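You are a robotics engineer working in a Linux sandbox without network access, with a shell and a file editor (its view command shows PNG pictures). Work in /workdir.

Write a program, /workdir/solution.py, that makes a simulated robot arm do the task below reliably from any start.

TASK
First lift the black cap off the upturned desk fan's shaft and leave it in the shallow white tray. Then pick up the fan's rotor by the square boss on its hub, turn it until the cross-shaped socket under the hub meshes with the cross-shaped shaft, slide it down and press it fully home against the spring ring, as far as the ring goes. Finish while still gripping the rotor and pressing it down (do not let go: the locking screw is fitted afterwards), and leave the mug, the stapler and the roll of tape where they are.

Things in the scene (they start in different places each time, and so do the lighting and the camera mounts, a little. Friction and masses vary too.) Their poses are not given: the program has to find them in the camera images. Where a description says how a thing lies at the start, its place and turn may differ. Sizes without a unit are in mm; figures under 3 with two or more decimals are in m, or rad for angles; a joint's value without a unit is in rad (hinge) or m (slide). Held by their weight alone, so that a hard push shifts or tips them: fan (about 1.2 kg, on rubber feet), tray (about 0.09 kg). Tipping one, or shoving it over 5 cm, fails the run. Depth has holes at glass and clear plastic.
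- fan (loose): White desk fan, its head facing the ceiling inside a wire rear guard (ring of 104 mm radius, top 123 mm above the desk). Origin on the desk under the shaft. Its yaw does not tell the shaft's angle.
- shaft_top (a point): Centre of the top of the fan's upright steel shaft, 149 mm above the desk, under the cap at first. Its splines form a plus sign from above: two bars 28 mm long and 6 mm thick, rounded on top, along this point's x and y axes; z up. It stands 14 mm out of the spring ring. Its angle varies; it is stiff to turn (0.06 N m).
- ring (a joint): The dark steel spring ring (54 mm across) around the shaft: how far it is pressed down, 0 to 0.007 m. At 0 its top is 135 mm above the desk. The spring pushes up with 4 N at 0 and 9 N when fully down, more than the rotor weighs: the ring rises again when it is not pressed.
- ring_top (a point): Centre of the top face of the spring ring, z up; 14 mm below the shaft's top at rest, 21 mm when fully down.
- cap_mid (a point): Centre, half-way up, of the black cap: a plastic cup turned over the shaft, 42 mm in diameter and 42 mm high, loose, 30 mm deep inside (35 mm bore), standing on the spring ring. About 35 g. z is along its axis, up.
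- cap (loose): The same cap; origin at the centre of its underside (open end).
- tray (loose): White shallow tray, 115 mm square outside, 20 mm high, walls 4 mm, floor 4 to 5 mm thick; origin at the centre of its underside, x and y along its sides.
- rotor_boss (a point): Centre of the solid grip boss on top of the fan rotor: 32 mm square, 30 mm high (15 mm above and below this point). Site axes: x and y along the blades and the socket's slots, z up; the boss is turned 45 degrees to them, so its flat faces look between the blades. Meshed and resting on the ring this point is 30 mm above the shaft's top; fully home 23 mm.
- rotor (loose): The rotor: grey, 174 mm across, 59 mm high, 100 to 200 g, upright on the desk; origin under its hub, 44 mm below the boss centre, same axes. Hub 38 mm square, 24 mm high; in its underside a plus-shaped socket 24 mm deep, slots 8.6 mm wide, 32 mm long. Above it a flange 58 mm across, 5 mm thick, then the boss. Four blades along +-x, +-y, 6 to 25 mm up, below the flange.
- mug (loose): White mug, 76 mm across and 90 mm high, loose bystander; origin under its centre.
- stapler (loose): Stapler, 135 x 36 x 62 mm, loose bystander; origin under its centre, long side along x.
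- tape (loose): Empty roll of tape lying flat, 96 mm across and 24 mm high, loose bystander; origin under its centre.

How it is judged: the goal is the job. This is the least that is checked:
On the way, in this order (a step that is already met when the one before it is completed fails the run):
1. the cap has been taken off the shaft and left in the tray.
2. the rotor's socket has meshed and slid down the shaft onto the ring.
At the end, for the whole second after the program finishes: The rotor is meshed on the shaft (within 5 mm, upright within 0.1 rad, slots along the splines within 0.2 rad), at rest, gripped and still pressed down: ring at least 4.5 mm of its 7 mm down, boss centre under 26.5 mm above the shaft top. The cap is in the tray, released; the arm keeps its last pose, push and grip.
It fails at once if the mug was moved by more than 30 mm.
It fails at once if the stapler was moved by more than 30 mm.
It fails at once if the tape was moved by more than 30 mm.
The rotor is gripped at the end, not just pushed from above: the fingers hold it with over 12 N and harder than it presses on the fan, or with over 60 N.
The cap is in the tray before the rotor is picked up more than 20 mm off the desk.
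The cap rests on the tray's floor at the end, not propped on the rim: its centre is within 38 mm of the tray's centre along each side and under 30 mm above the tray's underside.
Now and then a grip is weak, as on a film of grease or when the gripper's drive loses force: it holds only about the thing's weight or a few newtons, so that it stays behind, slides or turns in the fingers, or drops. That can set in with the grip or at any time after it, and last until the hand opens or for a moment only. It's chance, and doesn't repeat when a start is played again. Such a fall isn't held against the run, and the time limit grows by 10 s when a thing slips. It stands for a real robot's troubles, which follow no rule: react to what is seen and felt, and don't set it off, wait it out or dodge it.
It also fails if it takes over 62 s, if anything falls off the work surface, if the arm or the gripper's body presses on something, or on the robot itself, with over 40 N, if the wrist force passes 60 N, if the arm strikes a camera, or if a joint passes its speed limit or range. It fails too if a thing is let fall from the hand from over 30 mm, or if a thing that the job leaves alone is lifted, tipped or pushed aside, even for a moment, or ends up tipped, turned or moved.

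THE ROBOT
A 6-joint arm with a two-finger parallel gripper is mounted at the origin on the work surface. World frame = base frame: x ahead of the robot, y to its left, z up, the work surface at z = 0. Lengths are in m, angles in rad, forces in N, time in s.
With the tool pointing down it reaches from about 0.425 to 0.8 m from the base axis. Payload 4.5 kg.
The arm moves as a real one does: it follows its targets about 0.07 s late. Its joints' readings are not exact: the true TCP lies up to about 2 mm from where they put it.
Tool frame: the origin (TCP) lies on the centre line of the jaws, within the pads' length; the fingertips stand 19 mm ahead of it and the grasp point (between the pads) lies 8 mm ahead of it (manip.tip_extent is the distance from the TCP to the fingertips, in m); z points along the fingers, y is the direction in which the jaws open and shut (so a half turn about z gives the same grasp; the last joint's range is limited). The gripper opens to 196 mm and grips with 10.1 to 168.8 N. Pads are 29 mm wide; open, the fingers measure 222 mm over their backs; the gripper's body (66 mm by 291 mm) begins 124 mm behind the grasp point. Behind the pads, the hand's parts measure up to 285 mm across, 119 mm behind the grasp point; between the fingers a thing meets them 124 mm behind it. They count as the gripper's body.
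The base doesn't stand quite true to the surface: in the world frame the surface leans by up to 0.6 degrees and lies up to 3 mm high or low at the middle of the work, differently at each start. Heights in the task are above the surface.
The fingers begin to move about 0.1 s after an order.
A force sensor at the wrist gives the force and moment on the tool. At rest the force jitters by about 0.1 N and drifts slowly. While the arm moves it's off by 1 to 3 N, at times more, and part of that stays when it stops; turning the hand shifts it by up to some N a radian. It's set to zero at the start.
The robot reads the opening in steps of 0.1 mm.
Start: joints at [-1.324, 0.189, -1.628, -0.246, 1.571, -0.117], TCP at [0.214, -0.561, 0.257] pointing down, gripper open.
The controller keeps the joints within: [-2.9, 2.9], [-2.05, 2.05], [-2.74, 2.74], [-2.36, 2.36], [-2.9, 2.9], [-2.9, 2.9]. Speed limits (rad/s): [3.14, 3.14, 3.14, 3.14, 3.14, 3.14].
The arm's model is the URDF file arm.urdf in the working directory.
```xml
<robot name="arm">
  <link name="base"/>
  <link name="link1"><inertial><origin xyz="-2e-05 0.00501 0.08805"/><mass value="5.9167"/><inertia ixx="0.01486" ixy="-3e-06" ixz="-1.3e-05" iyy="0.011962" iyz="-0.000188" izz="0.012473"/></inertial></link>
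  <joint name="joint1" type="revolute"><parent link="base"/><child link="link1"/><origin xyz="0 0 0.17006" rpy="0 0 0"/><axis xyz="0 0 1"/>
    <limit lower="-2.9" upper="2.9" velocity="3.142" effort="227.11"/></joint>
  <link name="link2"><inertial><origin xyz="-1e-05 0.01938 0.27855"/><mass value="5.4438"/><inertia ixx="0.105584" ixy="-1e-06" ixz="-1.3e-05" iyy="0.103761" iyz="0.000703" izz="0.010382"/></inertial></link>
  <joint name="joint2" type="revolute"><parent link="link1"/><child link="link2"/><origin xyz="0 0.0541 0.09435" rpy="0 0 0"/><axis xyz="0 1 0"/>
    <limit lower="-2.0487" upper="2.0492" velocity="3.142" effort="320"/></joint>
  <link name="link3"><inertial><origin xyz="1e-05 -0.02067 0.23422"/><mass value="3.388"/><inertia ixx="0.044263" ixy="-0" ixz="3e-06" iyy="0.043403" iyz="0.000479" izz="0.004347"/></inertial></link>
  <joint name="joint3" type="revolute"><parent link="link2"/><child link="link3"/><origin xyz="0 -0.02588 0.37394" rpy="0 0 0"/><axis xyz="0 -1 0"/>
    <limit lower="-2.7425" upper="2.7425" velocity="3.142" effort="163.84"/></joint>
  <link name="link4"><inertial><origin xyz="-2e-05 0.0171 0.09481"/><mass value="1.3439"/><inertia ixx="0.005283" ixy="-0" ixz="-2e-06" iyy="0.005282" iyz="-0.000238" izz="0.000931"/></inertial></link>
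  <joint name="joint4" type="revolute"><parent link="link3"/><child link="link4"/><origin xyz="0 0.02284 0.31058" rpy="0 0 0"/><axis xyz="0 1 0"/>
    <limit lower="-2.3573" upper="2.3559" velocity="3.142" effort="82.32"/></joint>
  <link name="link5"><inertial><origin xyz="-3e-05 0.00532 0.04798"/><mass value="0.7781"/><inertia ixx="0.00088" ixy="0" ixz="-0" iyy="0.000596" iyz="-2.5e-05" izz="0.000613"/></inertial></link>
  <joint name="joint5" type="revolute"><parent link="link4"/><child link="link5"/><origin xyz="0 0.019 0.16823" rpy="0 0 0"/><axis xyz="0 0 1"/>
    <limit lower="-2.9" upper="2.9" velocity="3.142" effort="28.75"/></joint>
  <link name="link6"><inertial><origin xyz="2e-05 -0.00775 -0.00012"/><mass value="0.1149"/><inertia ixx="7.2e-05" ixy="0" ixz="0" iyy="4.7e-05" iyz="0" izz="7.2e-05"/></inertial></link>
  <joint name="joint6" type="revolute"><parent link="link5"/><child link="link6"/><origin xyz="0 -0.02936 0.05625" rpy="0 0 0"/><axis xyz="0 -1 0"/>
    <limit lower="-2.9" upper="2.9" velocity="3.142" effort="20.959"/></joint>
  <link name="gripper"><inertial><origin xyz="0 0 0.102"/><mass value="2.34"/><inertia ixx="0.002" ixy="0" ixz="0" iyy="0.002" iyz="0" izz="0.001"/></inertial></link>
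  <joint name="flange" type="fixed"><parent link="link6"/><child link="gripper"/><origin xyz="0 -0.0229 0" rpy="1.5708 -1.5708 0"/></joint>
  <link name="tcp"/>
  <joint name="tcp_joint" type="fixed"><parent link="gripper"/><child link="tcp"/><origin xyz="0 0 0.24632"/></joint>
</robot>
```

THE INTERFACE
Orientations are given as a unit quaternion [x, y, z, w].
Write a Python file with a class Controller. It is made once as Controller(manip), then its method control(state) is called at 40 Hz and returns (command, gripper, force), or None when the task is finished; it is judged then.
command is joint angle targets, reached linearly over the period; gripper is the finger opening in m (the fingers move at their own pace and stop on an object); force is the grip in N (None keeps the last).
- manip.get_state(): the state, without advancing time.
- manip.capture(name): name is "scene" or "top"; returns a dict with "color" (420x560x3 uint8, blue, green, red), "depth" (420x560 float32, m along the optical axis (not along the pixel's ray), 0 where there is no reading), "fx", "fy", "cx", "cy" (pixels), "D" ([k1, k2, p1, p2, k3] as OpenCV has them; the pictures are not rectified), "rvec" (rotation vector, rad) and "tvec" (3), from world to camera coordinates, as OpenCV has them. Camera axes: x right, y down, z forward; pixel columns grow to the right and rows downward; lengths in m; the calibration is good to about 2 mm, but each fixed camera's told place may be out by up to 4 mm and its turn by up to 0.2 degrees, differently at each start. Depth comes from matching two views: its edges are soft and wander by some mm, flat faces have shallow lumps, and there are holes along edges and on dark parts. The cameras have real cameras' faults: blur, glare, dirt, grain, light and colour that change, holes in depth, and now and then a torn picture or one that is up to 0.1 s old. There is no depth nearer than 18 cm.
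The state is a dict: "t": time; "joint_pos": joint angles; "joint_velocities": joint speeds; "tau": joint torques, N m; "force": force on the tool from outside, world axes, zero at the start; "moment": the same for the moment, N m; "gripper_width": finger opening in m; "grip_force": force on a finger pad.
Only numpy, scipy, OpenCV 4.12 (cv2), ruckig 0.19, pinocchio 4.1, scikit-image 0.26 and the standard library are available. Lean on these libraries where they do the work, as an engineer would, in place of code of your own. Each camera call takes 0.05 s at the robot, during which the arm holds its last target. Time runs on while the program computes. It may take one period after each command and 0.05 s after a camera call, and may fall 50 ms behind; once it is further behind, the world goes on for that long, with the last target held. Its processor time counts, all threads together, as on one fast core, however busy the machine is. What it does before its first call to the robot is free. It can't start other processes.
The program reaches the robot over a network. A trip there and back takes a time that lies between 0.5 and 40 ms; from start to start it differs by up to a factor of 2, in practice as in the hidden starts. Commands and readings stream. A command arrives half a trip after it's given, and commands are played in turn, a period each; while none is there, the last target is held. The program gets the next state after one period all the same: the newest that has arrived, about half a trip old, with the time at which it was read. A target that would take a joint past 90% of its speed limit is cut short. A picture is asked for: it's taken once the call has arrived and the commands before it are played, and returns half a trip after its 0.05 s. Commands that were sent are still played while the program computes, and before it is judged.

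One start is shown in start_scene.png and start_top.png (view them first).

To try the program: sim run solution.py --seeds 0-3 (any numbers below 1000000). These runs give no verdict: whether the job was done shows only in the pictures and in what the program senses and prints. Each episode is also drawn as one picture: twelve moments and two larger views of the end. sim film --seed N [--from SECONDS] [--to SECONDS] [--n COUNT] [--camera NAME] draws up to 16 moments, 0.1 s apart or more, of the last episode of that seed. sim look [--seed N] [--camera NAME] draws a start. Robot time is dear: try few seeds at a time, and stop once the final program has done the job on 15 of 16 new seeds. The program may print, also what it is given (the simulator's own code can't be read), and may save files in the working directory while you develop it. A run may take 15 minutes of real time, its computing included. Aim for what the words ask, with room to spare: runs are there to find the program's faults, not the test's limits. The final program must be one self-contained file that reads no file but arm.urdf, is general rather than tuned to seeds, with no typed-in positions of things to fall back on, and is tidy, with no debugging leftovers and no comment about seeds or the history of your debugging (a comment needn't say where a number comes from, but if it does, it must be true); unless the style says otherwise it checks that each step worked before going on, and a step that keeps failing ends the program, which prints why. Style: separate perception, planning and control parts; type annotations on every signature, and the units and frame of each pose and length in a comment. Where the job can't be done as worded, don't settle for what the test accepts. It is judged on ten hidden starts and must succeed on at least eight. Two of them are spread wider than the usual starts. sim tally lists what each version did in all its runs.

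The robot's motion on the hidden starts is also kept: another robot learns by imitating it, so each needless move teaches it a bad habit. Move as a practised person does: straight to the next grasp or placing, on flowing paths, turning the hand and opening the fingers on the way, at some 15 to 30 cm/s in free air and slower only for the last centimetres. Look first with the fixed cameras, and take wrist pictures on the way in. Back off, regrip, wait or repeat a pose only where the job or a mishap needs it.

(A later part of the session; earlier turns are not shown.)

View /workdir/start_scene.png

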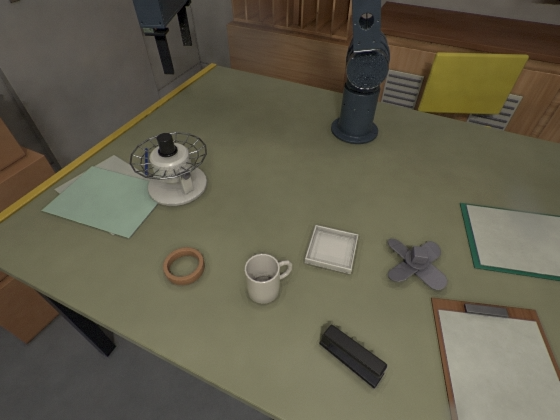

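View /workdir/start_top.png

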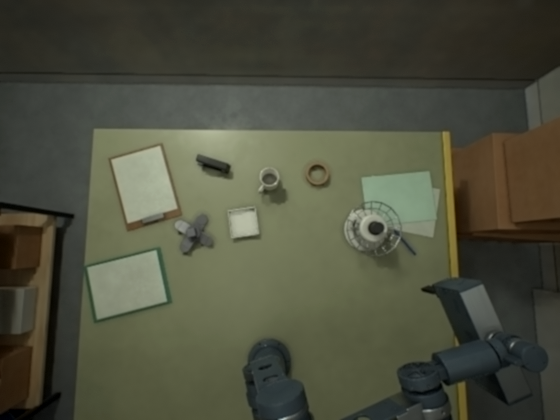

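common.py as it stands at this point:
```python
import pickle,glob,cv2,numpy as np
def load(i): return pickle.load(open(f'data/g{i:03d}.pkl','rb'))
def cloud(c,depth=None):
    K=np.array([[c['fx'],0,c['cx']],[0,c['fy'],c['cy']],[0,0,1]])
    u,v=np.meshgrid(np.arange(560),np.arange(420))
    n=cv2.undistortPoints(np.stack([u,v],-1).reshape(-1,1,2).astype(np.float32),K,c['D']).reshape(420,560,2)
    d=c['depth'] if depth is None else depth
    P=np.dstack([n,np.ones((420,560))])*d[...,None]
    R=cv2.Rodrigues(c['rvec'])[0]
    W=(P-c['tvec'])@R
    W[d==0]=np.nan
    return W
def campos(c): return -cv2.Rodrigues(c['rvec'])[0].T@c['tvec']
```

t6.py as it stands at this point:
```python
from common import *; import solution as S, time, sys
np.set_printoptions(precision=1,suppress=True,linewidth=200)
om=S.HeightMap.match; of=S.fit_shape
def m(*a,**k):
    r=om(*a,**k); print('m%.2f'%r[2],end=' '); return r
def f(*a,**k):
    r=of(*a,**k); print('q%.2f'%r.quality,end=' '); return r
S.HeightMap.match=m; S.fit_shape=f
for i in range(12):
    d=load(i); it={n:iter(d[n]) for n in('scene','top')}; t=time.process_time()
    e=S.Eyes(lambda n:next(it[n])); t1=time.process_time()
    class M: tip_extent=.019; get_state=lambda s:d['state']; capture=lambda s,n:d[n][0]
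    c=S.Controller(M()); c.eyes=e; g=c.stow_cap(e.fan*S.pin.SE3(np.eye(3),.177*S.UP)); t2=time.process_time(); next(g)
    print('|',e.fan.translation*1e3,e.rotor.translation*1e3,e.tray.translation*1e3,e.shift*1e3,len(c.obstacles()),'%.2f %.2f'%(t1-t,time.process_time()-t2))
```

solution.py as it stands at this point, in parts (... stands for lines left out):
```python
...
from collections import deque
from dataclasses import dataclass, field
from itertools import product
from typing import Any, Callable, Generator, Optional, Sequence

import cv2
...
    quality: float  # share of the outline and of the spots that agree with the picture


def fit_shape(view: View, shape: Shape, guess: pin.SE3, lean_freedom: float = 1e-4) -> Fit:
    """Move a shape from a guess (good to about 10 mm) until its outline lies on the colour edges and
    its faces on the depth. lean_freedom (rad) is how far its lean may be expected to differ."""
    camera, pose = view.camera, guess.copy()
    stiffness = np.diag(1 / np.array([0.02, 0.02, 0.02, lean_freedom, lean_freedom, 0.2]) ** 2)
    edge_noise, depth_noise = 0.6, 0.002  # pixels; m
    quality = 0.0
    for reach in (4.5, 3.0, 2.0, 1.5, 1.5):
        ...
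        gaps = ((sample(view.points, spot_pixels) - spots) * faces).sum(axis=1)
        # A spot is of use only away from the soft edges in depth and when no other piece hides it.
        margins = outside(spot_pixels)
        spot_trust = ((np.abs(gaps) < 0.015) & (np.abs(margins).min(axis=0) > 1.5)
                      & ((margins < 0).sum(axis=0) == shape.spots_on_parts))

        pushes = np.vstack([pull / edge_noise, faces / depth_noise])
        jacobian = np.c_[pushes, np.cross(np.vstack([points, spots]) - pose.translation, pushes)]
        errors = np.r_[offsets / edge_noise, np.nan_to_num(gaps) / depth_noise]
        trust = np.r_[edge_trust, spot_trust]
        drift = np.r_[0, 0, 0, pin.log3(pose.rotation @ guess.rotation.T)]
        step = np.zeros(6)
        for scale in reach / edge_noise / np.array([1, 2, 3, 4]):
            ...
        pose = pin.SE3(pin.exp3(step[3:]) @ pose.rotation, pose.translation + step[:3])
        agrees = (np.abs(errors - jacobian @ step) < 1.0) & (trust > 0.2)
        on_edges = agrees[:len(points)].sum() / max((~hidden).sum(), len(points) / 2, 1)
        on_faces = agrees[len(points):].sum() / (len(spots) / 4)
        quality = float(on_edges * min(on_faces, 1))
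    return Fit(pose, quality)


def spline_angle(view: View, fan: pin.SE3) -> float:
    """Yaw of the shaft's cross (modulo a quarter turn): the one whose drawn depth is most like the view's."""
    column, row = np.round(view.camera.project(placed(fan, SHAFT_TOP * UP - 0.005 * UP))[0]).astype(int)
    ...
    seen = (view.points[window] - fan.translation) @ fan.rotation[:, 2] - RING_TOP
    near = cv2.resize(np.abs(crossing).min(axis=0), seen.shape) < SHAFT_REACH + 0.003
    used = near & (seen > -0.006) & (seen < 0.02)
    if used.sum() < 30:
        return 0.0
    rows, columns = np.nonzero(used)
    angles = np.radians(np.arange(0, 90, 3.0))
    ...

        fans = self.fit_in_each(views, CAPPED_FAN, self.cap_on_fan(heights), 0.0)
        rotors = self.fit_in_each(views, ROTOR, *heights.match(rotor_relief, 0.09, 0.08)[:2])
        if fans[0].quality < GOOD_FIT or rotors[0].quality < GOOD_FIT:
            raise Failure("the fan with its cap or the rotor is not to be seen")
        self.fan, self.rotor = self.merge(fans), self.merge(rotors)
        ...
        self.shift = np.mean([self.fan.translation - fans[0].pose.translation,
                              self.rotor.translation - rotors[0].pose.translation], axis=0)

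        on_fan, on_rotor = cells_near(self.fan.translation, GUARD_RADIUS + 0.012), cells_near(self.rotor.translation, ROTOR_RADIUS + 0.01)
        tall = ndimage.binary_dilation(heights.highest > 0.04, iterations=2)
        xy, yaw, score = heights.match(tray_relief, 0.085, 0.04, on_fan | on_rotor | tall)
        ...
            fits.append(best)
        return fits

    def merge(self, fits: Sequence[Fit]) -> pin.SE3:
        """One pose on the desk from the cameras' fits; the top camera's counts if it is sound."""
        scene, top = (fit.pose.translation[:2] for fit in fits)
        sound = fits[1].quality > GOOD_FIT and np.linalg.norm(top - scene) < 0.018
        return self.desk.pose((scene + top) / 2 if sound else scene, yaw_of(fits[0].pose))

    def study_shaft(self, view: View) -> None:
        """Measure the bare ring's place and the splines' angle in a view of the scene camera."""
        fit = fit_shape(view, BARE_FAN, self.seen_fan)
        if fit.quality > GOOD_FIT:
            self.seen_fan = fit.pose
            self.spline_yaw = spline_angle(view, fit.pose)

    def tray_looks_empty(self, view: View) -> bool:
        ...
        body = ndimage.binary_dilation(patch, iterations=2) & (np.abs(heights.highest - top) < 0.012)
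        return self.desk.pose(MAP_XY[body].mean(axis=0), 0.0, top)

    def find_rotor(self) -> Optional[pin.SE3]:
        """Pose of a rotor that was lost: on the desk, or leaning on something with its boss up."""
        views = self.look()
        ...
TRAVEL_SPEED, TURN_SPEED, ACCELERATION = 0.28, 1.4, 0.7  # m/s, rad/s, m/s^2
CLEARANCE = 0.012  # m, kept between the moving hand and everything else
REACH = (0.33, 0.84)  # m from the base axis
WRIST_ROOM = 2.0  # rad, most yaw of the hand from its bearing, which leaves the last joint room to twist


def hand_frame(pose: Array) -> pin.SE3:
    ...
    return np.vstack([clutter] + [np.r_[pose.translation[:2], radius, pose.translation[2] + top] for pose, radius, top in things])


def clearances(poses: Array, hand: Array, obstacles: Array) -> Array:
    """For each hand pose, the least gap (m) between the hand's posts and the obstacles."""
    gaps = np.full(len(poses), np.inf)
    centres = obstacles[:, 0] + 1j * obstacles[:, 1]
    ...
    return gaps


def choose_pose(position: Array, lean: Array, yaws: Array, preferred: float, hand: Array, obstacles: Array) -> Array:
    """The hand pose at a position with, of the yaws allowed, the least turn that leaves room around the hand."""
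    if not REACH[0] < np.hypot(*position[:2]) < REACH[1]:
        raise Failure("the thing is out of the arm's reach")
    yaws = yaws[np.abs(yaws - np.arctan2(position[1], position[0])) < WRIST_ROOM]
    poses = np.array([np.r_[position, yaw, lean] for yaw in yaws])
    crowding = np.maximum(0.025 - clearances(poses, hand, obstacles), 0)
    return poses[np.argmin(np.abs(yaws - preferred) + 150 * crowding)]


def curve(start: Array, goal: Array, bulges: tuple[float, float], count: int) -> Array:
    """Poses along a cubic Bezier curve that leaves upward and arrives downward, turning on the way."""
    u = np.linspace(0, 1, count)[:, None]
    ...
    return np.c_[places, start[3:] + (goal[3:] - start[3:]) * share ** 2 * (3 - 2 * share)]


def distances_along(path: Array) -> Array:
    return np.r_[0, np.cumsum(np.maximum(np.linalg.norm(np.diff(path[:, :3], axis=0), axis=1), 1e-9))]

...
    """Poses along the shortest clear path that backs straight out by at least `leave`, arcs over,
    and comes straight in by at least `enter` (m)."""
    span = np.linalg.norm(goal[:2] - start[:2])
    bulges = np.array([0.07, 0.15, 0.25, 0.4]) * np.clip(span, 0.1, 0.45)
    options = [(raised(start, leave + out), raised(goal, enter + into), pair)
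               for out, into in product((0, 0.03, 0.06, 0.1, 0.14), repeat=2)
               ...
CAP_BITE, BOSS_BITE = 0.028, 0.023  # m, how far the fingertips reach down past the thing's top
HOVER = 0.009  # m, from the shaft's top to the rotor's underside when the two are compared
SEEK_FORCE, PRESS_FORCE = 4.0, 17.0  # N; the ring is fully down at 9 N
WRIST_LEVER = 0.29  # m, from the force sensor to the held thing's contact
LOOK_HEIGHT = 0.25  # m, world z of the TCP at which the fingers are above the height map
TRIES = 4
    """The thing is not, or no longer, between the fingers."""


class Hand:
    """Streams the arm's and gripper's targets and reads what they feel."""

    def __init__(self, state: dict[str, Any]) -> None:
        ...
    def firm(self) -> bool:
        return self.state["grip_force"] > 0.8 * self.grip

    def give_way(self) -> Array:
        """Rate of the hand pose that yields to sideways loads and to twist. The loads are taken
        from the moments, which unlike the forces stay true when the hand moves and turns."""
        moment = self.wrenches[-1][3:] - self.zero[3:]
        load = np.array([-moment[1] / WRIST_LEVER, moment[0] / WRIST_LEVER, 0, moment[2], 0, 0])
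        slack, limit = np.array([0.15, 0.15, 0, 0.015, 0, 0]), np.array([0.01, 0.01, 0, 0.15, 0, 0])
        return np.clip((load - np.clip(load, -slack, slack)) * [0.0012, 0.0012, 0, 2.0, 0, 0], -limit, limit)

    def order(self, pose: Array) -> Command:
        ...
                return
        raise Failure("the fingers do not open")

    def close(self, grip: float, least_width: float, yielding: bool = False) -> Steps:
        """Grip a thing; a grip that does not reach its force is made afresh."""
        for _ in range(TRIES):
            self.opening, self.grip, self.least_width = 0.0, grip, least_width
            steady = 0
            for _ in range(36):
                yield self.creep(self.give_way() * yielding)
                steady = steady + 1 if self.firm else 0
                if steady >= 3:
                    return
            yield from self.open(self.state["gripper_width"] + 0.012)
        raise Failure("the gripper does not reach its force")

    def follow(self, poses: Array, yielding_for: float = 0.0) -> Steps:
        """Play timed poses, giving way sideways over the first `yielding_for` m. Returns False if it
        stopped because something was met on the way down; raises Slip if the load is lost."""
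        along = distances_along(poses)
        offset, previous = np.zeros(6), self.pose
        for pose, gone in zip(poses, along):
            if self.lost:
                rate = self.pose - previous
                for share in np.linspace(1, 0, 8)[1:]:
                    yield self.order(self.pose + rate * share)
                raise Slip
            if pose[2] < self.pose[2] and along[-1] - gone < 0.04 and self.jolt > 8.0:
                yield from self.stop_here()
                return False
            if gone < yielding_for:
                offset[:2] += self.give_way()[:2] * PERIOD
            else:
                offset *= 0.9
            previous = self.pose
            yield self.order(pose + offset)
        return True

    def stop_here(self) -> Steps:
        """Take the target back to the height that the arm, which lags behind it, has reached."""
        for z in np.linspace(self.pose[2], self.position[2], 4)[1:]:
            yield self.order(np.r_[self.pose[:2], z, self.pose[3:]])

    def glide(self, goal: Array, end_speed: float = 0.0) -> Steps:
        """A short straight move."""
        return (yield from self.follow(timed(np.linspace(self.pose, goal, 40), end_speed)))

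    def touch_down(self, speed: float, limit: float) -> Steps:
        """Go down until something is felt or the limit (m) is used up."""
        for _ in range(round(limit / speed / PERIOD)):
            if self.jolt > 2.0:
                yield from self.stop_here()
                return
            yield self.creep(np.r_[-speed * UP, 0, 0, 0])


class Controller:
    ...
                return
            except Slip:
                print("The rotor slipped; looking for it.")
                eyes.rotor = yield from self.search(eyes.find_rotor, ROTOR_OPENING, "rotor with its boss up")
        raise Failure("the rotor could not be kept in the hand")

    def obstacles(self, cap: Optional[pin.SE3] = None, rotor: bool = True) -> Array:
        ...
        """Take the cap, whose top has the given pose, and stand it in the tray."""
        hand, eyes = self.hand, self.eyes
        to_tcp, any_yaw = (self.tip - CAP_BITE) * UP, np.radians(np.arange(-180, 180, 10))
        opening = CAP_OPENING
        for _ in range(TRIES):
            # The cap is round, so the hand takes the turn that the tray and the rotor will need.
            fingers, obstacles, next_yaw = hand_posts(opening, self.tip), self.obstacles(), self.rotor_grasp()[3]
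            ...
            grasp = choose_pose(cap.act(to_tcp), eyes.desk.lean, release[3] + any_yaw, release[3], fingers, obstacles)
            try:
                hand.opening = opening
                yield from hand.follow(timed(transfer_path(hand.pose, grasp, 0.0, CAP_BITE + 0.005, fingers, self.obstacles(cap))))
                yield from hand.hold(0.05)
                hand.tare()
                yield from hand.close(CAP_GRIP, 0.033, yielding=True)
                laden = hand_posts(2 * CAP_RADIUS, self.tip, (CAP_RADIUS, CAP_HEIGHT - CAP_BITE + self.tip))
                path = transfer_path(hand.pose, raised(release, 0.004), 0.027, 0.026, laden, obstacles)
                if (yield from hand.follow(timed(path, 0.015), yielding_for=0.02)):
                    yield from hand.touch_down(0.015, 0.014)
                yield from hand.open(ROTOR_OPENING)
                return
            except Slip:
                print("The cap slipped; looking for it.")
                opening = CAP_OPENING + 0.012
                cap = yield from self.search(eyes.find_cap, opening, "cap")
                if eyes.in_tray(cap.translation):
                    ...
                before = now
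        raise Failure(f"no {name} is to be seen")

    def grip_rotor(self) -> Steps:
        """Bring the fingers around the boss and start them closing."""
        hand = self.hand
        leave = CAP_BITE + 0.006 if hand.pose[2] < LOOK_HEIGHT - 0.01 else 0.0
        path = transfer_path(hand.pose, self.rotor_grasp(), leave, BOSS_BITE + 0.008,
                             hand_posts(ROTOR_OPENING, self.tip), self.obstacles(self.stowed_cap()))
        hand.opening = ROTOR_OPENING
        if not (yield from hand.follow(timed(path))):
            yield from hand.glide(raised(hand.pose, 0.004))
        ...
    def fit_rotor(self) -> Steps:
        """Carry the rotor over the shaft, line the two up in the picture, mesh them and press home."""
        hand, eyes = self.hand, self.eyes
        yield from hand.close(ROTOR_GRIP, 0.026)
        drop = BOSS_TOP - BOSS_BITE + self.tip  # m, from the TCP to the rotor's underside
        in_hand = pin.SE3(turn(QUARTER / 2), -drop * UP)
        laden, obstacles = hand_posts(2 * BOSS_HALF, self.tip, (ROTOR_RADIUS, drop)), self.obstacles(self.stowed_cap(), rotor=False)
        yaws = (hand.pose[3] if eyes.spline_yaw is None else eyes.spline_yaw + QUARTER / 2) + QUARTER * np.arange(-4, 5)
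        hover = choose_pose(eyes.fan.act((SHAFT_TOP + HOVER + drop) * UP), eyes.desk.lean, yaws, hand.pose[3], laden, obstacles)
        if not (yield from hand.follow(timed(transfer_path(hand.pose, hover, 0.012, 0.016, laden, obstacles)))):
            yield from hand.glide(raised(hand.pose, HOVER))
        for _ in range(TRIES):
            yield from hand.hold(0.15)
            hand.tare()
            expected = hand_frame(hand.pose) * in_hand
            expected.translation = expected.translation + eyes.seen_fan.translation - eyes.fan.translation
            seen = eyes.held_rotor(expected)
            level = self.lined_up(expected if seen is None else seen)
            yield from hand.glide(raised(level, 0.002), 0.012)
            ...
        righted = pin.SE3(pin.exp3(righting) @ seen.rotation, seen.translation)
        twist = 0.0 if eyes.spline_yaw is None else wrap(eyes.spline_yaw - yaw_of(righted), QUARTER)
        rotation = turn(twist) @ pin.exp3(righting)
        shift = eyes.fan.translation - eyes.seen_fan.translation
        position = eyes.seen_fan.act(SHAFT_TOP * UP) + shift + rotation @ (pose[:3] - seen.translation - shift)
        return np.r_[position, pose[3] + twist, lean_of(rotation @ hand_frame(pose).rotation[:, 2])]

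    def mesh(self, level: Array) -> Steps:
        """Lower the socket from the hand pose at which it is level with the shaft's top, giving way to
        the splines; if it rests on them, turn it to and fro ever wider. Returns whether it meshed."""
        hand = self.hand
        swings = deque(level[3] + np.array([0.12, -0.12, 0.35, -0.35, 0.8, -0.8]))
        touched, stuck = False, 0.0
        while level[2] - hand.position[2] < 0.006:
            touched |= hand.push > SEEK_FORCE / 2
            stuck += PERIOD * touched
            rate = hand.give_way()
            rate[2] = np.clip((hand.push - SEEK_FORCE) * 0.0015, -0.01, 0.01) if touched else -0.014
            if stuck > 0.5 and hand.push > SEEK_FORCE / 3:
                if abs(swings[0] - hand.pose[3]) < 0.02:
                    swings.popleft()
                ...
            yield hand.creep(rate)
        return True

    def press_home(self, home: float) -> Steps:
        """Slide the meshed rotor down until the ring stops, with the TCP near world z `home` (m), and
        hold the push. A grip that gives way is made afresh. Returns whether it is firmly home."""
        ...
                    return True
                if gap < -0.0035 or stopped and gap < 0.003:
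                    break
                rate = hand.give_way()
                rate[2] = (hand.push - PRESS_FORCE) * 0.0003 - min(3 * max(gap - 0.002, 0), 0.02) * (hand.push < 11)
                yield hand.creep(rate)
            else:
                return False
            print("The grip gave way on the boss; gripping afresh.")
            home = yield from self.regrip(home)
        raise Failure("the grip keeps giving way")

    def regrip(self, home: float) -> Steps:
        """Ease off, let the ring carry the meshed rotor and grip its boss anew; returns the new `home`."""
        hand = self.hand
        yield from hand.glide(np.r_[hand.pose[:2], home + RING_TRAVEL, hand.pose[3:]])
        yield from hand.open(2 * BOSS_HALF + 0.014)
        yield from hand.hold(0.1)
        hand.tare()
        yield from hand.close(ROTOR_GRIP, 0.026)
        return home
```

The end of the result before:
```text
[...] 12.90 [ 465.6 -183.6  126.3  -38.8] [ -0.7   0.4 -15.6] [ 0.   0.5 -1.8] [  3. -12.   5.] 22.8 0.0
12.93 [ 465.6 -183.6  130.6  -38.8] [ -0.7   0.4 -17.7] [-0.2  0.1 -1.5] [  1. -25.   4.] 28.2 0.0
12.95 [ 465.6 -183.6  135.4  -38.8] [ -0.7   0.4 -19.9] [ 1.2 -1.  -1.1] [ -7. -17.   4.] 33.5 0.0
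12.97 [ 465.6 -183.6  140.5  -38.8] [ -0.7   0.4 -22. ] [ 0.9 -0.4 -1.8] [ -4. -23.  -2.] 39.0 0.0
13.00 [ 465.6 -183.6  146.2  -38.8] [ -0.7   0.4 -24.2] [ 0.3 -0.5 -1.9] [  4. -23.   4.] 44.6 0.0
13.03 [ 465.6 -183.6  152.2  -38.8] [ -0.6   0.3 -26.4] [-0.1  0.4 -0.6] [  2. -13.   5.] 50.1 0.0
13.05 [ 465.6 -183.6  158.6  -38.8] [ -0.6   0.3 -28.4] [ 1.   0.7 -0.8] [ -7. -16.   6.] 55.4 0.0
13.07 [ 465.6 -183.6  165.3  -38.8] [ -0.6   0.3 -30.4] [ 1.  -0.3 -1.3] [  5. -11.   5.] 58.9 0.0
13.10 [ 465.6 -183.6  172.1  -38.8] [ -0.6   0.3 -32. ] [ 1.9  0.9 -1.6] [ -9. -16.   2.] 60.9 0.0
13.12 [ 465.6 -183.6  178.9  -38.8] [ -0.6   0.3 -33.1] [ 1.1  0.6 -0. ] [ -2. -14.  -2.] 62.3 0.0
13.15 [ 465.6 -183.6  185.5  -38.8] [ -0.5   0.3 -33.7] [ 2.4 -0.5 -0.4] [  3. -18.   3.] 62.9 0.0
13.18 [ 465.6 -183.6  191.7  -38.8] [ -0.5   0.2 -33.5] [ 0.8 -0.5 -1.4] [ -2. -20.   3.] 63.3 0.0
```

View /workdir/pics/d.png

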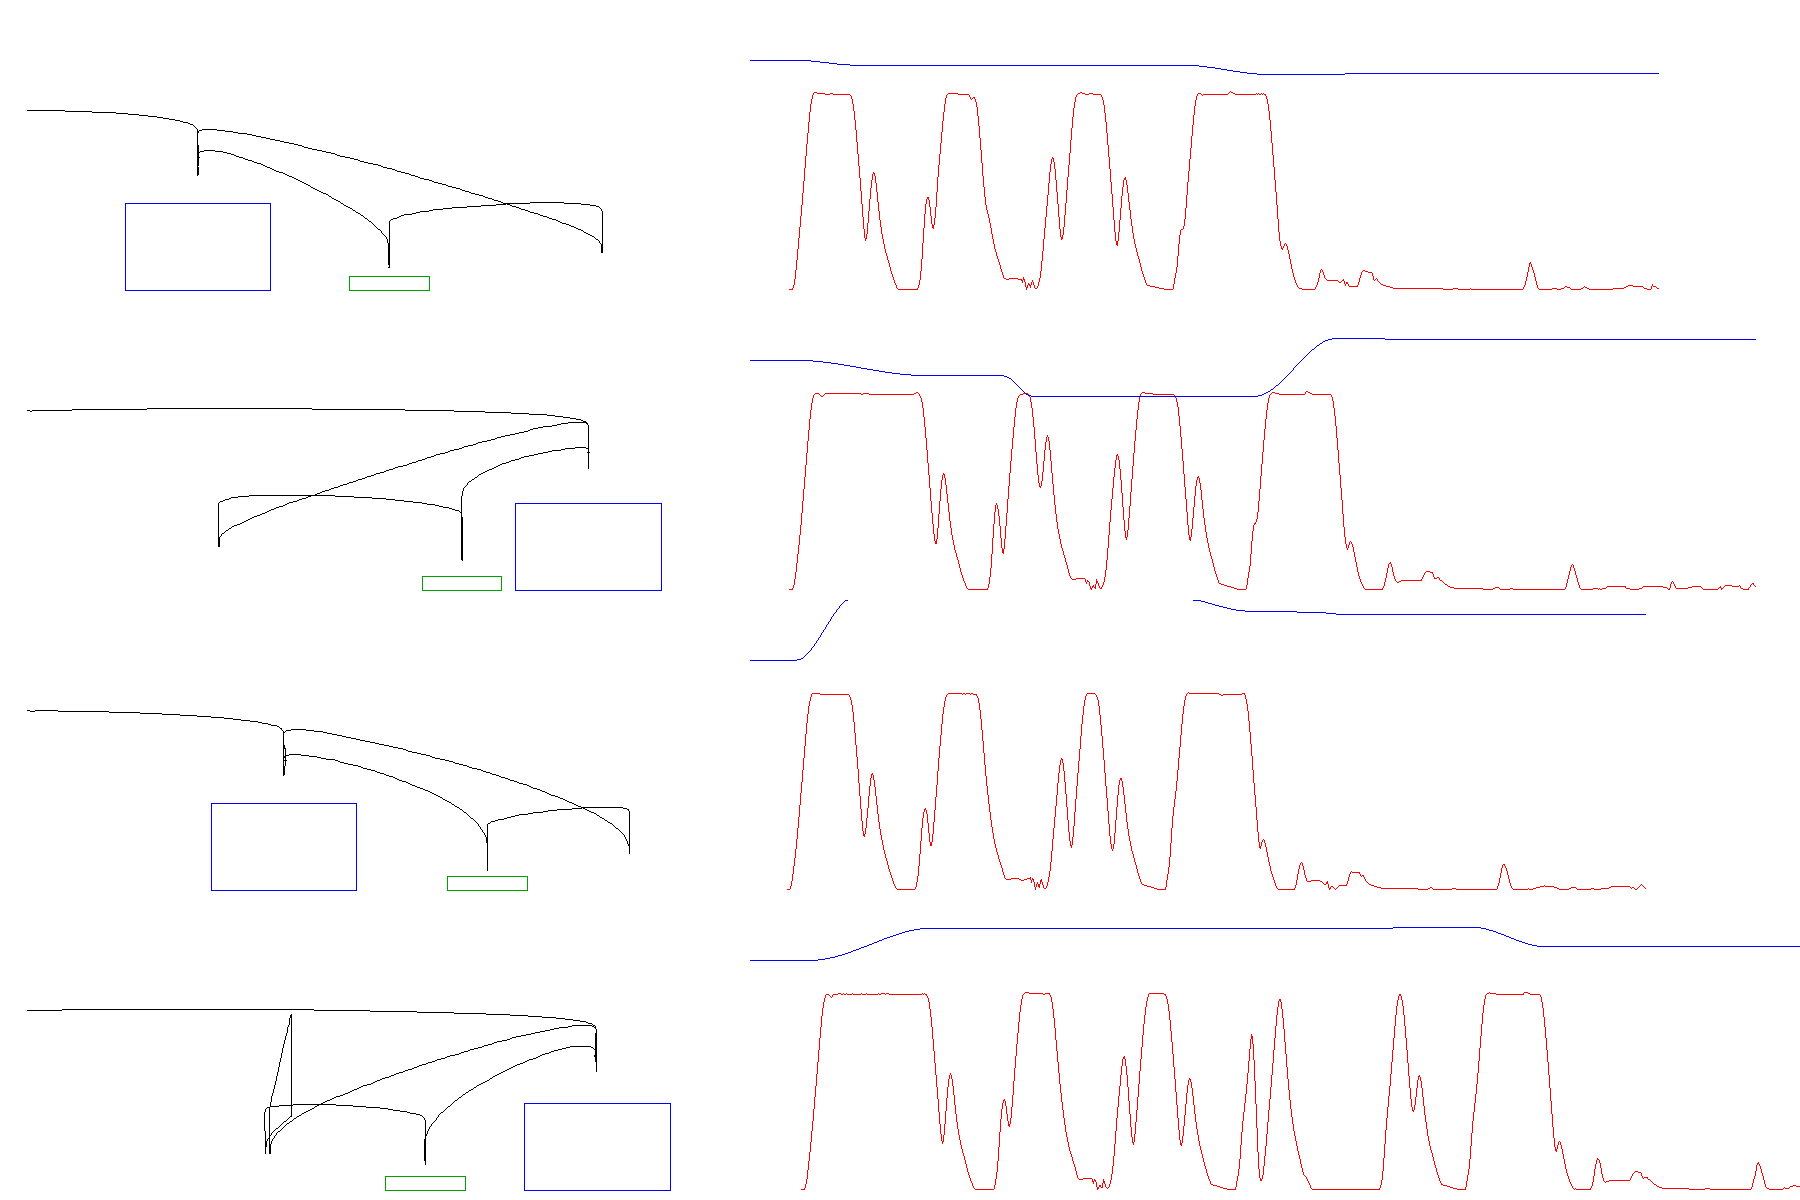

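```bash
cd /workdir; cat > t7.py <<'E'
from common import *; import itertools
B=[]
for i in range(12):
    d=load(i); B+=[(f'g{i}{n}',d[n]) for n in('scene','top')]
for f in glob.glob('logs/2*.pkl'):
    log,pics,info=pickle.load(open(f,'rb'))
    for k,g in itertools.groupby(pics,lambda p:p[:2]): B.append((f+str(k),[p[2] for p in g]))
out=[]
for name,fr in B:
    if len(fr)<3: continue
    G=np.array([cv2.GaussianBlur(f['color'].mean(2),(0,0),1) for f in fr]); G/=G.mean((1,2),keepdims=True); m=np.median(G,0)
    s=[(abs(g-m)>.12).mean()*100 for g in G]
    if max(s)>.2: print(name,np.round(s,2)); k=int(np.argmax(s)); out.append(np.hstack([fr[k]['color'],cv2.cvtColor(np.clip(128+400*(G[k]-m),0,255).astype(np.uint8),cv2.COLOR_GRAY2BGR),cv2.cvtColor(np.clip(128+4000*(fr[k]['depth']-fr[k-1]['depth']),0,255).astype(np.uint8),cv2.COLOR_GRAY2BGR)]))
print(sum(len(f) for _,f in B))
if out: cv2.imwrite('pics/d.png',np.vstack(out[:4]))
E
python t7.py
```

View /workdir/pics/d.png

```text
g0scene [ 0.86  6.84  0.   24.52]
g6top [2.000e-02 4.000e-01 2.861e+01 0.000e+00]
g9top [ 0.13 33.71 35.83  0.49]
logs/2175776.pkl(0, 'scene') [0.   5.59 0.  ]
logs/2175776.pkl(431, 'scene') [0.27 0.26 4.16 0.28 0.29]
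logs/2175815.pkl(356, 'scene') [0.15 0.14 0.04 0.29 0.37]
163
```

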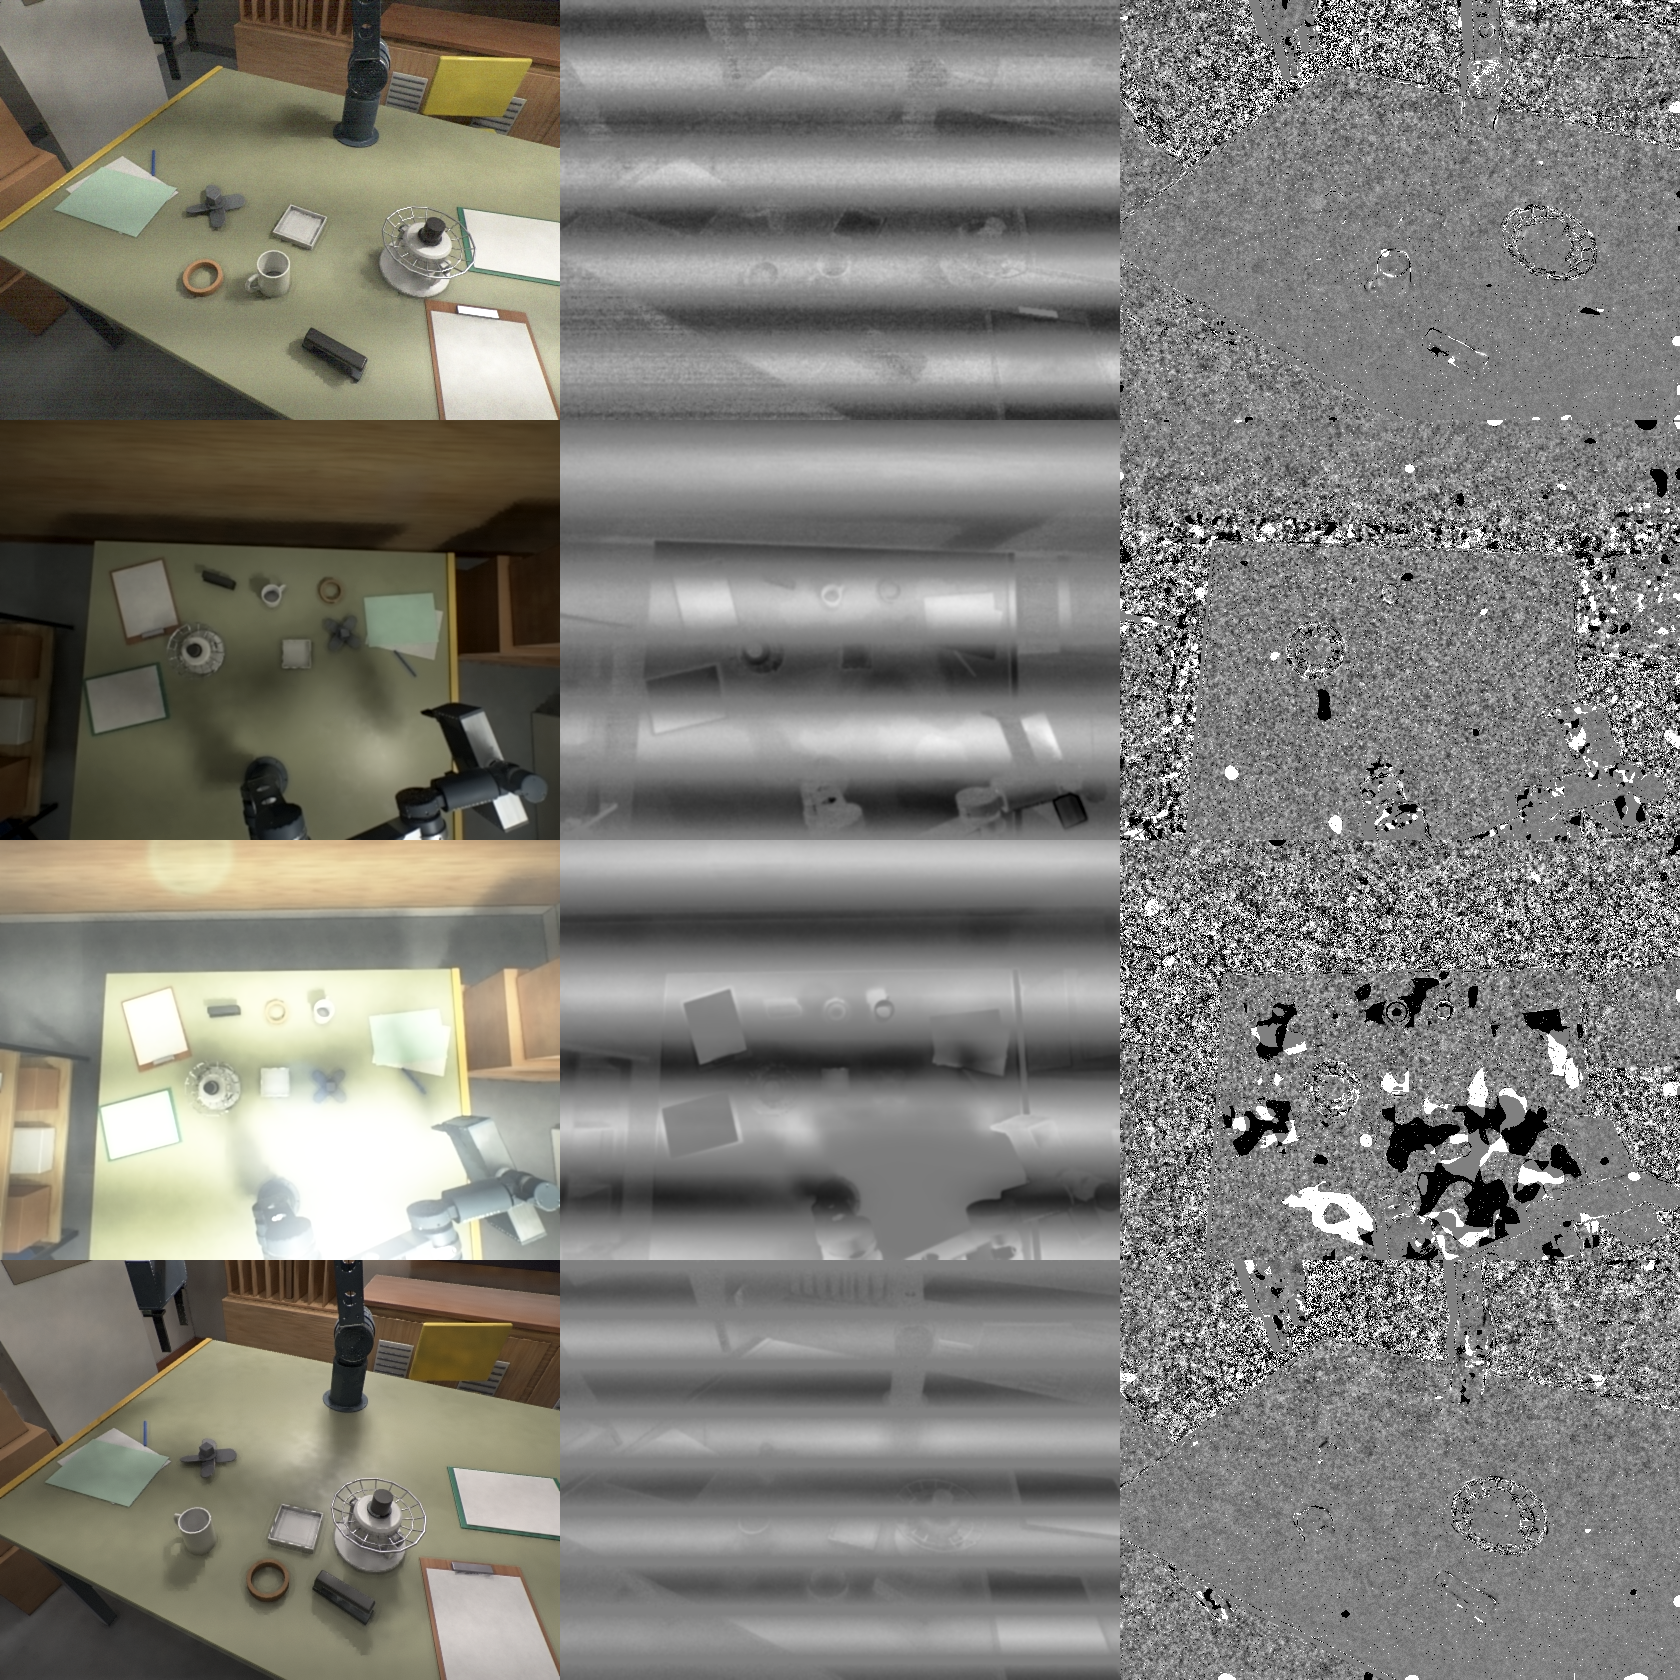

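```bash
cd /workdir; cat > ed1.py <<'E'
s=open('solution.py').read()
def R(a,b):
    global s
    assert s.count(a)==1,(s.count(a),a); s=s.replace(a,b)
def B(a,b,new):
    global s
    i=s.index(a); j=s.index(b,i); s=s[:i]+new+s[j:]
# ---- fit
R('''guess: pin.SE3, lean_freedom: float = 1e-4) -> Fit:''','''guess: pin.SE3, lean_freedom: float = 0.0) -> Fit:''')
R('''lean_freedom (rad) is how far its lean may be expected to differ."""''','''lean_freedom (rad) is how far its lean may be expected to differ;
    without any, the thing is taken to stand on the desk, at about the guess's height."""''')
R('''    stiffness = np.diag(1 / np.array([0.02, 0.02, 0.02, lean_freedom, lean_freedom, 0.2]) ** 2)
''','''    rise, lean = (0.02, lean_freedom) if lean_freedom else (0.001, 1e-4)
    stiffness = np.diag(1 / np.array([0.02, 0.02, rise, lean, lean, 0.2]) ** 2)
''')
R('''        spot_trust = ((np.abs(gaps) < 0.015) & (np.abs(margins).min(axis=0) > 1.5)
                      & ((margins < 0).sum(axis=0) == shape.spots_on_parts))
''','''        usable = np.isfinite(gaps) & (np.abs(margins).min(axis=0) > 1.5) & ((margins < 0).sum(axis=0) == shape.spots_on_parts)
''')
R("np.r_[edge_trust, spot_trust]","np.r_[edge_trust, usable & (np.abs(gaps) < 0.015)]")
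R("drift = np.r_[0, 0, 0, pin","drift = np.r_[0, 0, pose.translation[2] - guess.translation[2], pin")
R('''        on_faces = agrees[len(points):].sum() / (len(spots) / 4)
        quality = float(on_edges * min(on_faces, 1))''','''        on_faces = (agrees[len(points):].sum() + 1) / (usable.sum() + 1)
        quality = float(on_edges * min(3 * on_faces, 1))''')
R('''    if used.sum() < 30:
        return 0.0''','''    if used.sum() < 30:
        return None''')
R("fan: pin.SE3) -> float:","fan: pin.SE3) -> Optional[float]:")
# ---- eyes
B('''        if fans[0].quality < GOOD_FIT or''','''        on_fan, on_rotor =''','''        self.fan, self.rotor = self.merge(fans, "fan with its cap"), self.merge(rotors, "rotor")
        self.seen_fan = fans[0].pose if fans[0].quality > GOOD_FIT else self.fan
        self.spline_yaw: Optional[float] = None  # rad, known once the bare shaft has been seen
        self.shift = self.fan.translation - self.seen_fan.translation  # m, from seen places to averaged ones

''')
B('''    def merge(''','''    def study_shaft''','''    def merge(self, fits: Sequence[Fit], name: str) -> pin.SE3:
        """One pose on the desk from those of the cameras' fits that are sound."""
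        sound = [fit.pose for fit in fits if fit.quality > GOOD_FIT]
        if not sound:
            raise Failure(f"the {name} is not to be seen")
        places = [pose.translation[:2] for pose in sound if np.linalg.norm(pose.translation - sound[0].translation) < 0.02]
        return self.desk.pose(np.mean(places, axis=0), yaw_of(sound[0]))

''')
R('''    def find_rotor(self)''','''    def rotor_left_behind(self) -> Optional[pin.SE3]:
        """Pose of the rotor if it still stands on the desk about where it was last seen."""
        guess = self.desks[0].pose((self.rotor.translation - self.shift)[:2], yaw_of(self.rotor))
        fit = fit_shape(self.view("scene", 2), ROTOR, guess)
        return self.desk.pose((fit.pose.translation + self.shift)[:2], yaw_of(fit.pose)) if fit.quality > 0.7 else None

    def find_rotor(self)''')
R('''            self.seen_fan = fit.pose
''','''            self.seen_fan, self.shift = fit.pose, self.fan.translation - fit.pose.translation
''')
R('''            expected.translation = expected.translation + eyes.seen_fan.translation - eyes.fan.translation
''','''            expected.translation = expected.translation - eyes.shift
''')
R('''        shift = eyes.fan.translation - eyes.seen_fan.translation
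        position = eyes.seen_fan.act(SHAFT_TOP * UP) + shift + rotation @ (pose[:3] - seen.translation - shift)
''','''        position = eyes.seen_fan.act(SHAFT_TOP * UP) + eyes.shift + rotation @ (pose[:3] - seen.translation - eyes.shift)
''')
# ---- planning
R('''WRIST_ROOM = 2.0  # rad, most yaw of the hand from its bearing, which leaves the last joint room to twist
''','''WRIST_RANGE = 2.65  # rad, most yaw of the hand from its bearing seen from the base
''')
R("obstacles: Array) -> Array:\n    \"\"\"The hand pose at a position with, of the yaws allowed, the least turn that leaves room around the hand.\"\"\"",
  "obstacles: Array,\n                spare: float = 0.0) -> Array:\n    \"\"\"The hand pose at a position with, of the yaws allowed, the least turn that leaves room around\n    the hand and a spare turn (rad) either way in the wrist.\"\"\"")
R("< WRIST_ROOM]","< WRIST_RANGE - spare]")
R("yaws, hand.pose[3], laden, obstacles)\n","yaws, hand.pose[3], laden, obstacles, SWINGS.max())\n")
R("level[3] + np.array([0.12, -0.12, 0.35, -0.35, 0.8, -0.8])","level[3] + SWINGS")
R("WRIST_LEVER = ","SWINGS = np.array([0.12, -0.12, 0.35, -0.35, 0.8, -0.8])  # rad, turns in which to feel for the splines\nWRIST_LEVER = ")
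B("def curve(","def distances_along",'''def arch(start: Array, goal: Array, corners: tuple[float, float], count: int) -> Array:
    """Poses along a way that goes up by the first corner's height (m), straight across, and down by
    the second's, with both corners rounded and the hand turning on the way."""
    a, b = start[:3] + corners[0] * UP, goal[:3] + corners[1] * UP
    span = np.linalg.norm(b - a) + 1e-9
    a_end, b_end = (own + (other - own) * min(2.5 * corner / span, 0.45) for own, other, corner in ((a, b, corners[0]), (b, a, corners[1])))
    u = np.linspace(0, 1, count, endpoint=False)[:, None]
    pieces = [(start[:3], a, a_end)] * bool(corners[0]) + [(a_end, (a_end + b_end) / 2, b_end), (b_end, b, goal[:3])]
    places = np.vstack([(1 - u) ** 2 * p + 2 * u * (1 - u) * q + u ** 2 * r for p, q, r in pieces] + [goal[:3]])
    share = distances_along(places)[:, None]
    share /= share[-1]
    return np.c_[places, start[3:] + (goal[3:] - start[3:]) * share ** 2 * (3 - 2 * share)]


''')
B("    bulges = np.array","    way_out =",'''    corners = np.array([0.03, 0.05, 0.08, 0.12]) * np.clip(span / 0.15, 0.3, 1)
    options = [(raised(start, leave + out), raised(goal, enter + into), pair)
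               for out, into in product((0, 0.025, 0.06, 0.1), repeat=2)
               for pair in product(corners if leave + out else [0.0], corners)]
    lengths = [np.linalg.norm(b[:3] - a[:3] + (down - up) * UP) + a[2] + b[2] + 0.7 * (up + down) for a, b, (up, down) in options]
    obstacles = obstacles[np.linalg.norm(obstacles[:, :2] - (start[:2] + goal[:2]) / 2, axis=1) < span / 2 + 0.3]
    best, most_room = 0, -np.inf
    for index in np.argsort(lengths):
        poses = arch(*options[index], 12)
        # Straight over either end the hand is as close to things as the grasp itself makes it.
        away = np.minimum(*(np.linalg.norm(poses[:, :2] - end[:2], axis=1) for end in (start, goal)))
        room = (clearances(poses, hand, obstacles) - np.minimum(CLEARANCE, 2 * away)).min()
        if room > most_room + 0.001:
            best, most_room = index, room
        if room >= 0:
            break
    arc = arch(*options[best], 40)
''')
R("import Any, Callable","import Any, Callable")
# ---- control
R('''class Hand:
''','''class WeakGrip(Exception):
    """The grip lost its force while the thing was still at its place."""


class Hand:
''')
R("def give_way(self) -> Array:","def give_way(self, softness: float = 0.0012) -> Array:")
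R('''yields to sideways loads and to twist. The loads are taken
        from the moments,''','''yields to sideways loads (softness in m/s per N) and to twist.
        The loads are taken from the moments,''')
R("[0.0012, 0.0012, 0, 2.0, 0, 0]","[softness, softness, 0, 2.0, 0, 0]")
B("    def close(self","    def stop_here",'''    def close(self, grip: float, least_width: float, yielding: bool = False) -> Steps:
        """Grip a thing; a grip that does not reach its force is made afresh."""
        for _ in range(TRIES):
            self.opening, self.grip, self.least_width = 0.0, grip, least_width
            steady = 0
            for _ in range(32):
                yield self.creep(self.give_way() * yielding)
                steady = steady + 1 if self.firm else 0
                if steady >= 3:
                    return
            print("The grip is weak; gripping afresh.")
            yield from self.open(self.state["gripper_width"] + 0.014)
        raise Failure("the gripper does not reach its force")

    def carry(self, grip: float, least_width: float, plan: Callable[[], Array], yielding: bool = False) -> Steps:
        """Grip a thing and take it along the timed poses that `plan` gives from there; returns as
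        `follow` does. If the grip fails at lift-off, the thing is set back and gripped afresh."""
        for _ in range(TRIES):
            yield from self.close(grip, least_width, yielding)
            start = self.pose
            try:
                return (yield from self.follow(plan(), yielding, lift_off=True))
            except WeakGrip:
                print("The grip is weak; gripping afresh.")
                yield from self.glide(start)
                yield from self.open(self.state["gripper_width"] + 0.014)
        raise Failure("the grip keeps losing its force")

    def follow(self, poses: Array, yielding: bool = False, lift_off: bool = False) -> Steps:
        """Play timed poses, if `yielding` giving way sideways over the first 20 mm. Returns False if it
        stopped because something was met on the way down; raises Slip if the load is lost."""
        along = distances_along(poses)
        offset, previous = np.zeros(6), self.pose
        for pose, gone in zip(poses, along):
            weak = lift_off and gone < 0.012 and self.state["grip_force"] < self.grip / 2
            if self.lost or weak:
                rate = self.pose - previous
                for share in np.linspace(1, 0, 4 + round(np.linalg.norm(rate[:3]) / 0.001))[1:]:
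                    yield self.order(self.pose + rate * share)
                raise Slip if self.lost else WeakGrip
            if pose[2] < self.pose[2] and along[-1] - gone < 0.04 and self.jolt > 8.0:
                yield from self.stop_here()
                return False
            if yielding and gone < 0.02:
                offset[:2] += self.give_way()[:2] * PERIOD
            else:
                offset *= 0.9
            previous = self.pose
            yield self.order(pose + offset)
        return True

''')
B("                yield from hand.close(CAP_GRIP","                    yield from hand.touch_down",'''                if (yield from hand.carry(CAP_GRIP, 0.033, yielding=True, plan=lambda: timed(
                        transfer_path(hand.pose, raised(release, 0.002), 0.018, 0.018, laden, obstacles), 0.015))):
''')
R('''        opening = CAP_OPENING
''','''        laden = hand_posts(2 * CAP_RADIUS, self.tip, (CAP_RADIUS, CAP_HEIGHT - CAP_BITE + self.tip))
        opening = CAP_OPENING
''')
R("CAP_BITE + 0.005, fingers","CAP_BITE, fingers")
B("        leave = CAP_BITE","        hand.opening = ROTOR_OPENING",'''        fingers, obstacles = hand_posts(ROTOR_OPENING, self.tip), self.obstacles(self.stowed_cap())
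        leave = CAP_BITE if clearances(hand.pose[None], fingers, obstacles)[0] < CLEARANCE else 0.0
        path = transfer_path(hand.pose, self.rotor_grasp(), leave, BOSS_BITE + 0.002, fingers, obstacles)
''')
R('''        yield from hand.close(ROTOR_GRIP, 0.026)
        drop =''','''        drop =''')
R('''(yield from hand.follow(timed(transfer_path(hand.pose, hover, 0.012, 0.016, laden, obstacles)))):''','''(yield from hand.carry(ROTOR_GRIP, 0.026, lambda: timed(transfer_path(hand.pose, hover, 0.01, 0.01, laden, obstacles)))):''')
R('''                eyes.rotor = yield from self.search(eyes.find_rotor, ROTOR_OPENING, "rotor with its boss up")
''','''                eyes.rotor = yield from self.seek_rotor()
''')
R('''    def grip_rotor(self)''','''    def seek_rotor(self) -> Steps:
        """Pose of the rotor after a slip; one that merely stayed behind is found without backing off."""
        hand, eyes = self.hand, self.eyes
        if np.linalg.norm(hand.pose[:3] - eyes.rotor.translation) < 0.16:
            hand.opening, hand.least_width = ROTOR_OPENING, 0.0
            yield from hand.hold(0.2)
            rotor = eyes.rotor_left_behind()
            if rotor is not None:
                return rotor
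        return (yield from self.search(eyes.find_rotor, ROTOR_OPENING, "rotor with its boss up"))

    def grip_rotor(self)''')
R('''                rate = hand.give_way()
                rate[2] = (hand.push - PRESS_FORCE) * 0.0003 - min(3 * max(gap - 0.002, 0), 0.02) * (hand.push < 11)
''','''                if hand.push < 11.0:  # the ring still gives
                    rate = hand.give_way()
                    rate[2] = -np.clip(3 * gap, 0.005, 0.022)
                else:
                    rate = hand.give_way(0.0004)
                    rate[2] = (hand.push - PRESS_FORCE) * 0.0002
''')
B("    def regrip(","XXXX" if 0 else "        return home\n",'''    def regrip(self, home: float) -> Steps:
        """Ease off from `home` (m, world z of the TCP), let the ring carry the meshed rotor and grip its boss anew."""
        hand = self.hand
        yield from hand.glide(np.r_[hand.pose[:2], home + RING_TRAVEL, hand.pose[3:]])
        yield from hand.open(2 * BOSS_HALF + 0.014)
        yield from hand.hold(0.1)
        hand.tare()
        yield from hand.close(ROTOR_GRIP, 0.026)
''')
R("        return home\n","")
R("home = yield from self.regrip(home)","yield from self.regrip(home)")
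open('solution.py','w').write(s)
E
python ed1.py; python t6.py; grep -n "def press_home" -A45 solution.py
```

```text
q0.88 q1.00 m0.83 q0.95 q0.76 m0.38 | [504.6 320.1   7.4] [ 549.7 -251.5    3. ] [506.   4.   5.] [ 3.3  0.3 -1.5] 428 0.66 0.03
q0.85 q0.88 m0.89 q0.99 q0.68 m0.46 | [ 393.6 -194.5   -5.2] [484.6 299.7  -3.4] [478.   96.   -3.8] [-0.9 -2.7 -0.6] 361 1.15 0.02
q0.79 q0.67 m0.82 q0.98 q0.64 m0.41 | [468.4 253.7   2.2] [ 465.5 -220.    -2.6] [582.    8.    0.1] [ 3.3 -0.3  3.6] 416 1.21 0.01
q0.80 q0.71 m0.86 q0.90 q0.78 m0.37 | [ 530.9 -317.1   -4.1] [413.  260.   -1.8] [458.  -44.   -2.8] [-1.   2.3  0.5] 385 0.90 0.02
q0.85 q0.74 m0.88 q0.85 q0.86 m0.48 | [584.7 240.5   5.7] [ 490.5 -287.7    6.5] [622.   60.    5.6] [-0.  -0.4  0.5] 394 0.52 0.02
q0.81 q0.66 m0.88 q0.91 q0.76 m0.49 | [ 510.1 -299.2   -2.1] [574.2 257.6   2.4] [502.  -32.    0.1] [-0.7  0.6  0.5] 372 0.66 0.01
q0.70 q0.62 m0.84 q0.75 q0.73 m0.31 | [499.8 274.1   0.6] [ 589.1 -298.7    1.3] [ 502.  -108.     1.2] [-2.5  0.9  1.5] 370 0.68 0.01
q0.85 q0.85 m0.86 q0.95 q0.80 m0.30 | [ 409.7 -124.8    1.5] [586.8 308.9   6.3] [606.  -32.    3.5] [-0.1 -2.6 -0.2] 328 1.74 0.02
q0.97 q0.62 m0.82 q0.90 q0.64 m0.27 | [478.  293.3   3.5] [ 640.1 -313.5    2.2] [498.  -76.    3.3] [-2.4  0.4 -0.9] 370 0.51 0.02
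q0.81 q0.86 m0.88 q0.86 q0.79 m0.45 | [443.6 242.4  -0.7] [ 446.5 -211.1    0.9] [466.    8.    0.2] [-2.6  0.3  1.5] 395 1.42 0.02
q0.91 q0.81 m0.83 q0.96 q0.66 m0.33 | [ 427.4 -100.    -0.6] [469.7 199.7  -1.5] [642.  -88.   -1.6] [ 3.9 -1.   2. ] 409 0.62 0.02
q0.91 q0.74 m0.88 q0.92 q0.78 m0.30 | [604.5 242.3   1.6] [ 504.4 -347.5   -1.4] [638.  -20.   -0.1] [ 0.9 -1.2  1. ] 389 1.19 0.02
1112:    def press_home(self, home: float) -> Steps:
1113-        """Slide the meshed rotor down until the ring stops, with the TCP near world z `home` (m), and
1114-        hold the push. A grip that gives way is made afresh. Returns whether it is firmly home."""
1115-        hand = self.hand
1116-        for _ in range(TRIES):
1117-            heights: deque[float] = deque(maxlen=10)
1118-            for _ in range(round(4.0 / PERIOD)):
1119-                gap = hand.position[2] - home
1120-                heights.append(hand.position[2] if hand.push > PRESS_FORCE - 3 else np.nan)
1121-                stopped = len(heights) == heights.maxlen and np.ptp(heights) < 0.0004
1122-                if stopped and abs(gap) < 0.003 and hand.firm:
1123-                    return True
1124-                if gap < -0.0035 or stopped and gap < 0.003:
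1125-                    break
1126-                if hand.push < 11.0:  # the ring still gives
1127-                    rate = hand.give_way()
1128-                    rate[2] = -np.clip(3 * gap, 0.005, 0.022)
1129-                else:
1130-                    rate = hand.give_way(0.0004)
1131-                    rate[2] = (hand.push - PRESS_FORCE) * 0.0002
1132-                yield hand.creep(rate)
1133-            else:
1134-                return False
1135-            print("The grip gave way on the boss; gripping afresh.")
1136-            yield from self.regrip(home)
1137-        raise Failure("the grip keeps giving way")
1138-
1139-    def regrip(self, home: float) -> Steps:
1140-        """Ease off from `home` (m, world z of the TCP), let the ring carry the meshed rotor and grip its boss anew."""
1141-        hand = self.hand
1142-        yield from hand.glide(np.r_[hand.pose[:2], home + RING_TRAVEL, hand.pose[3:]])
1143-        yield from hand.open(2 * BOSS_HALF + 0.014)
1144-        yield from hand.hold(0.1)
1145-        hand.tare()
1146-        yield from hand.close(ROTOR_GRIP, 0.026)
```

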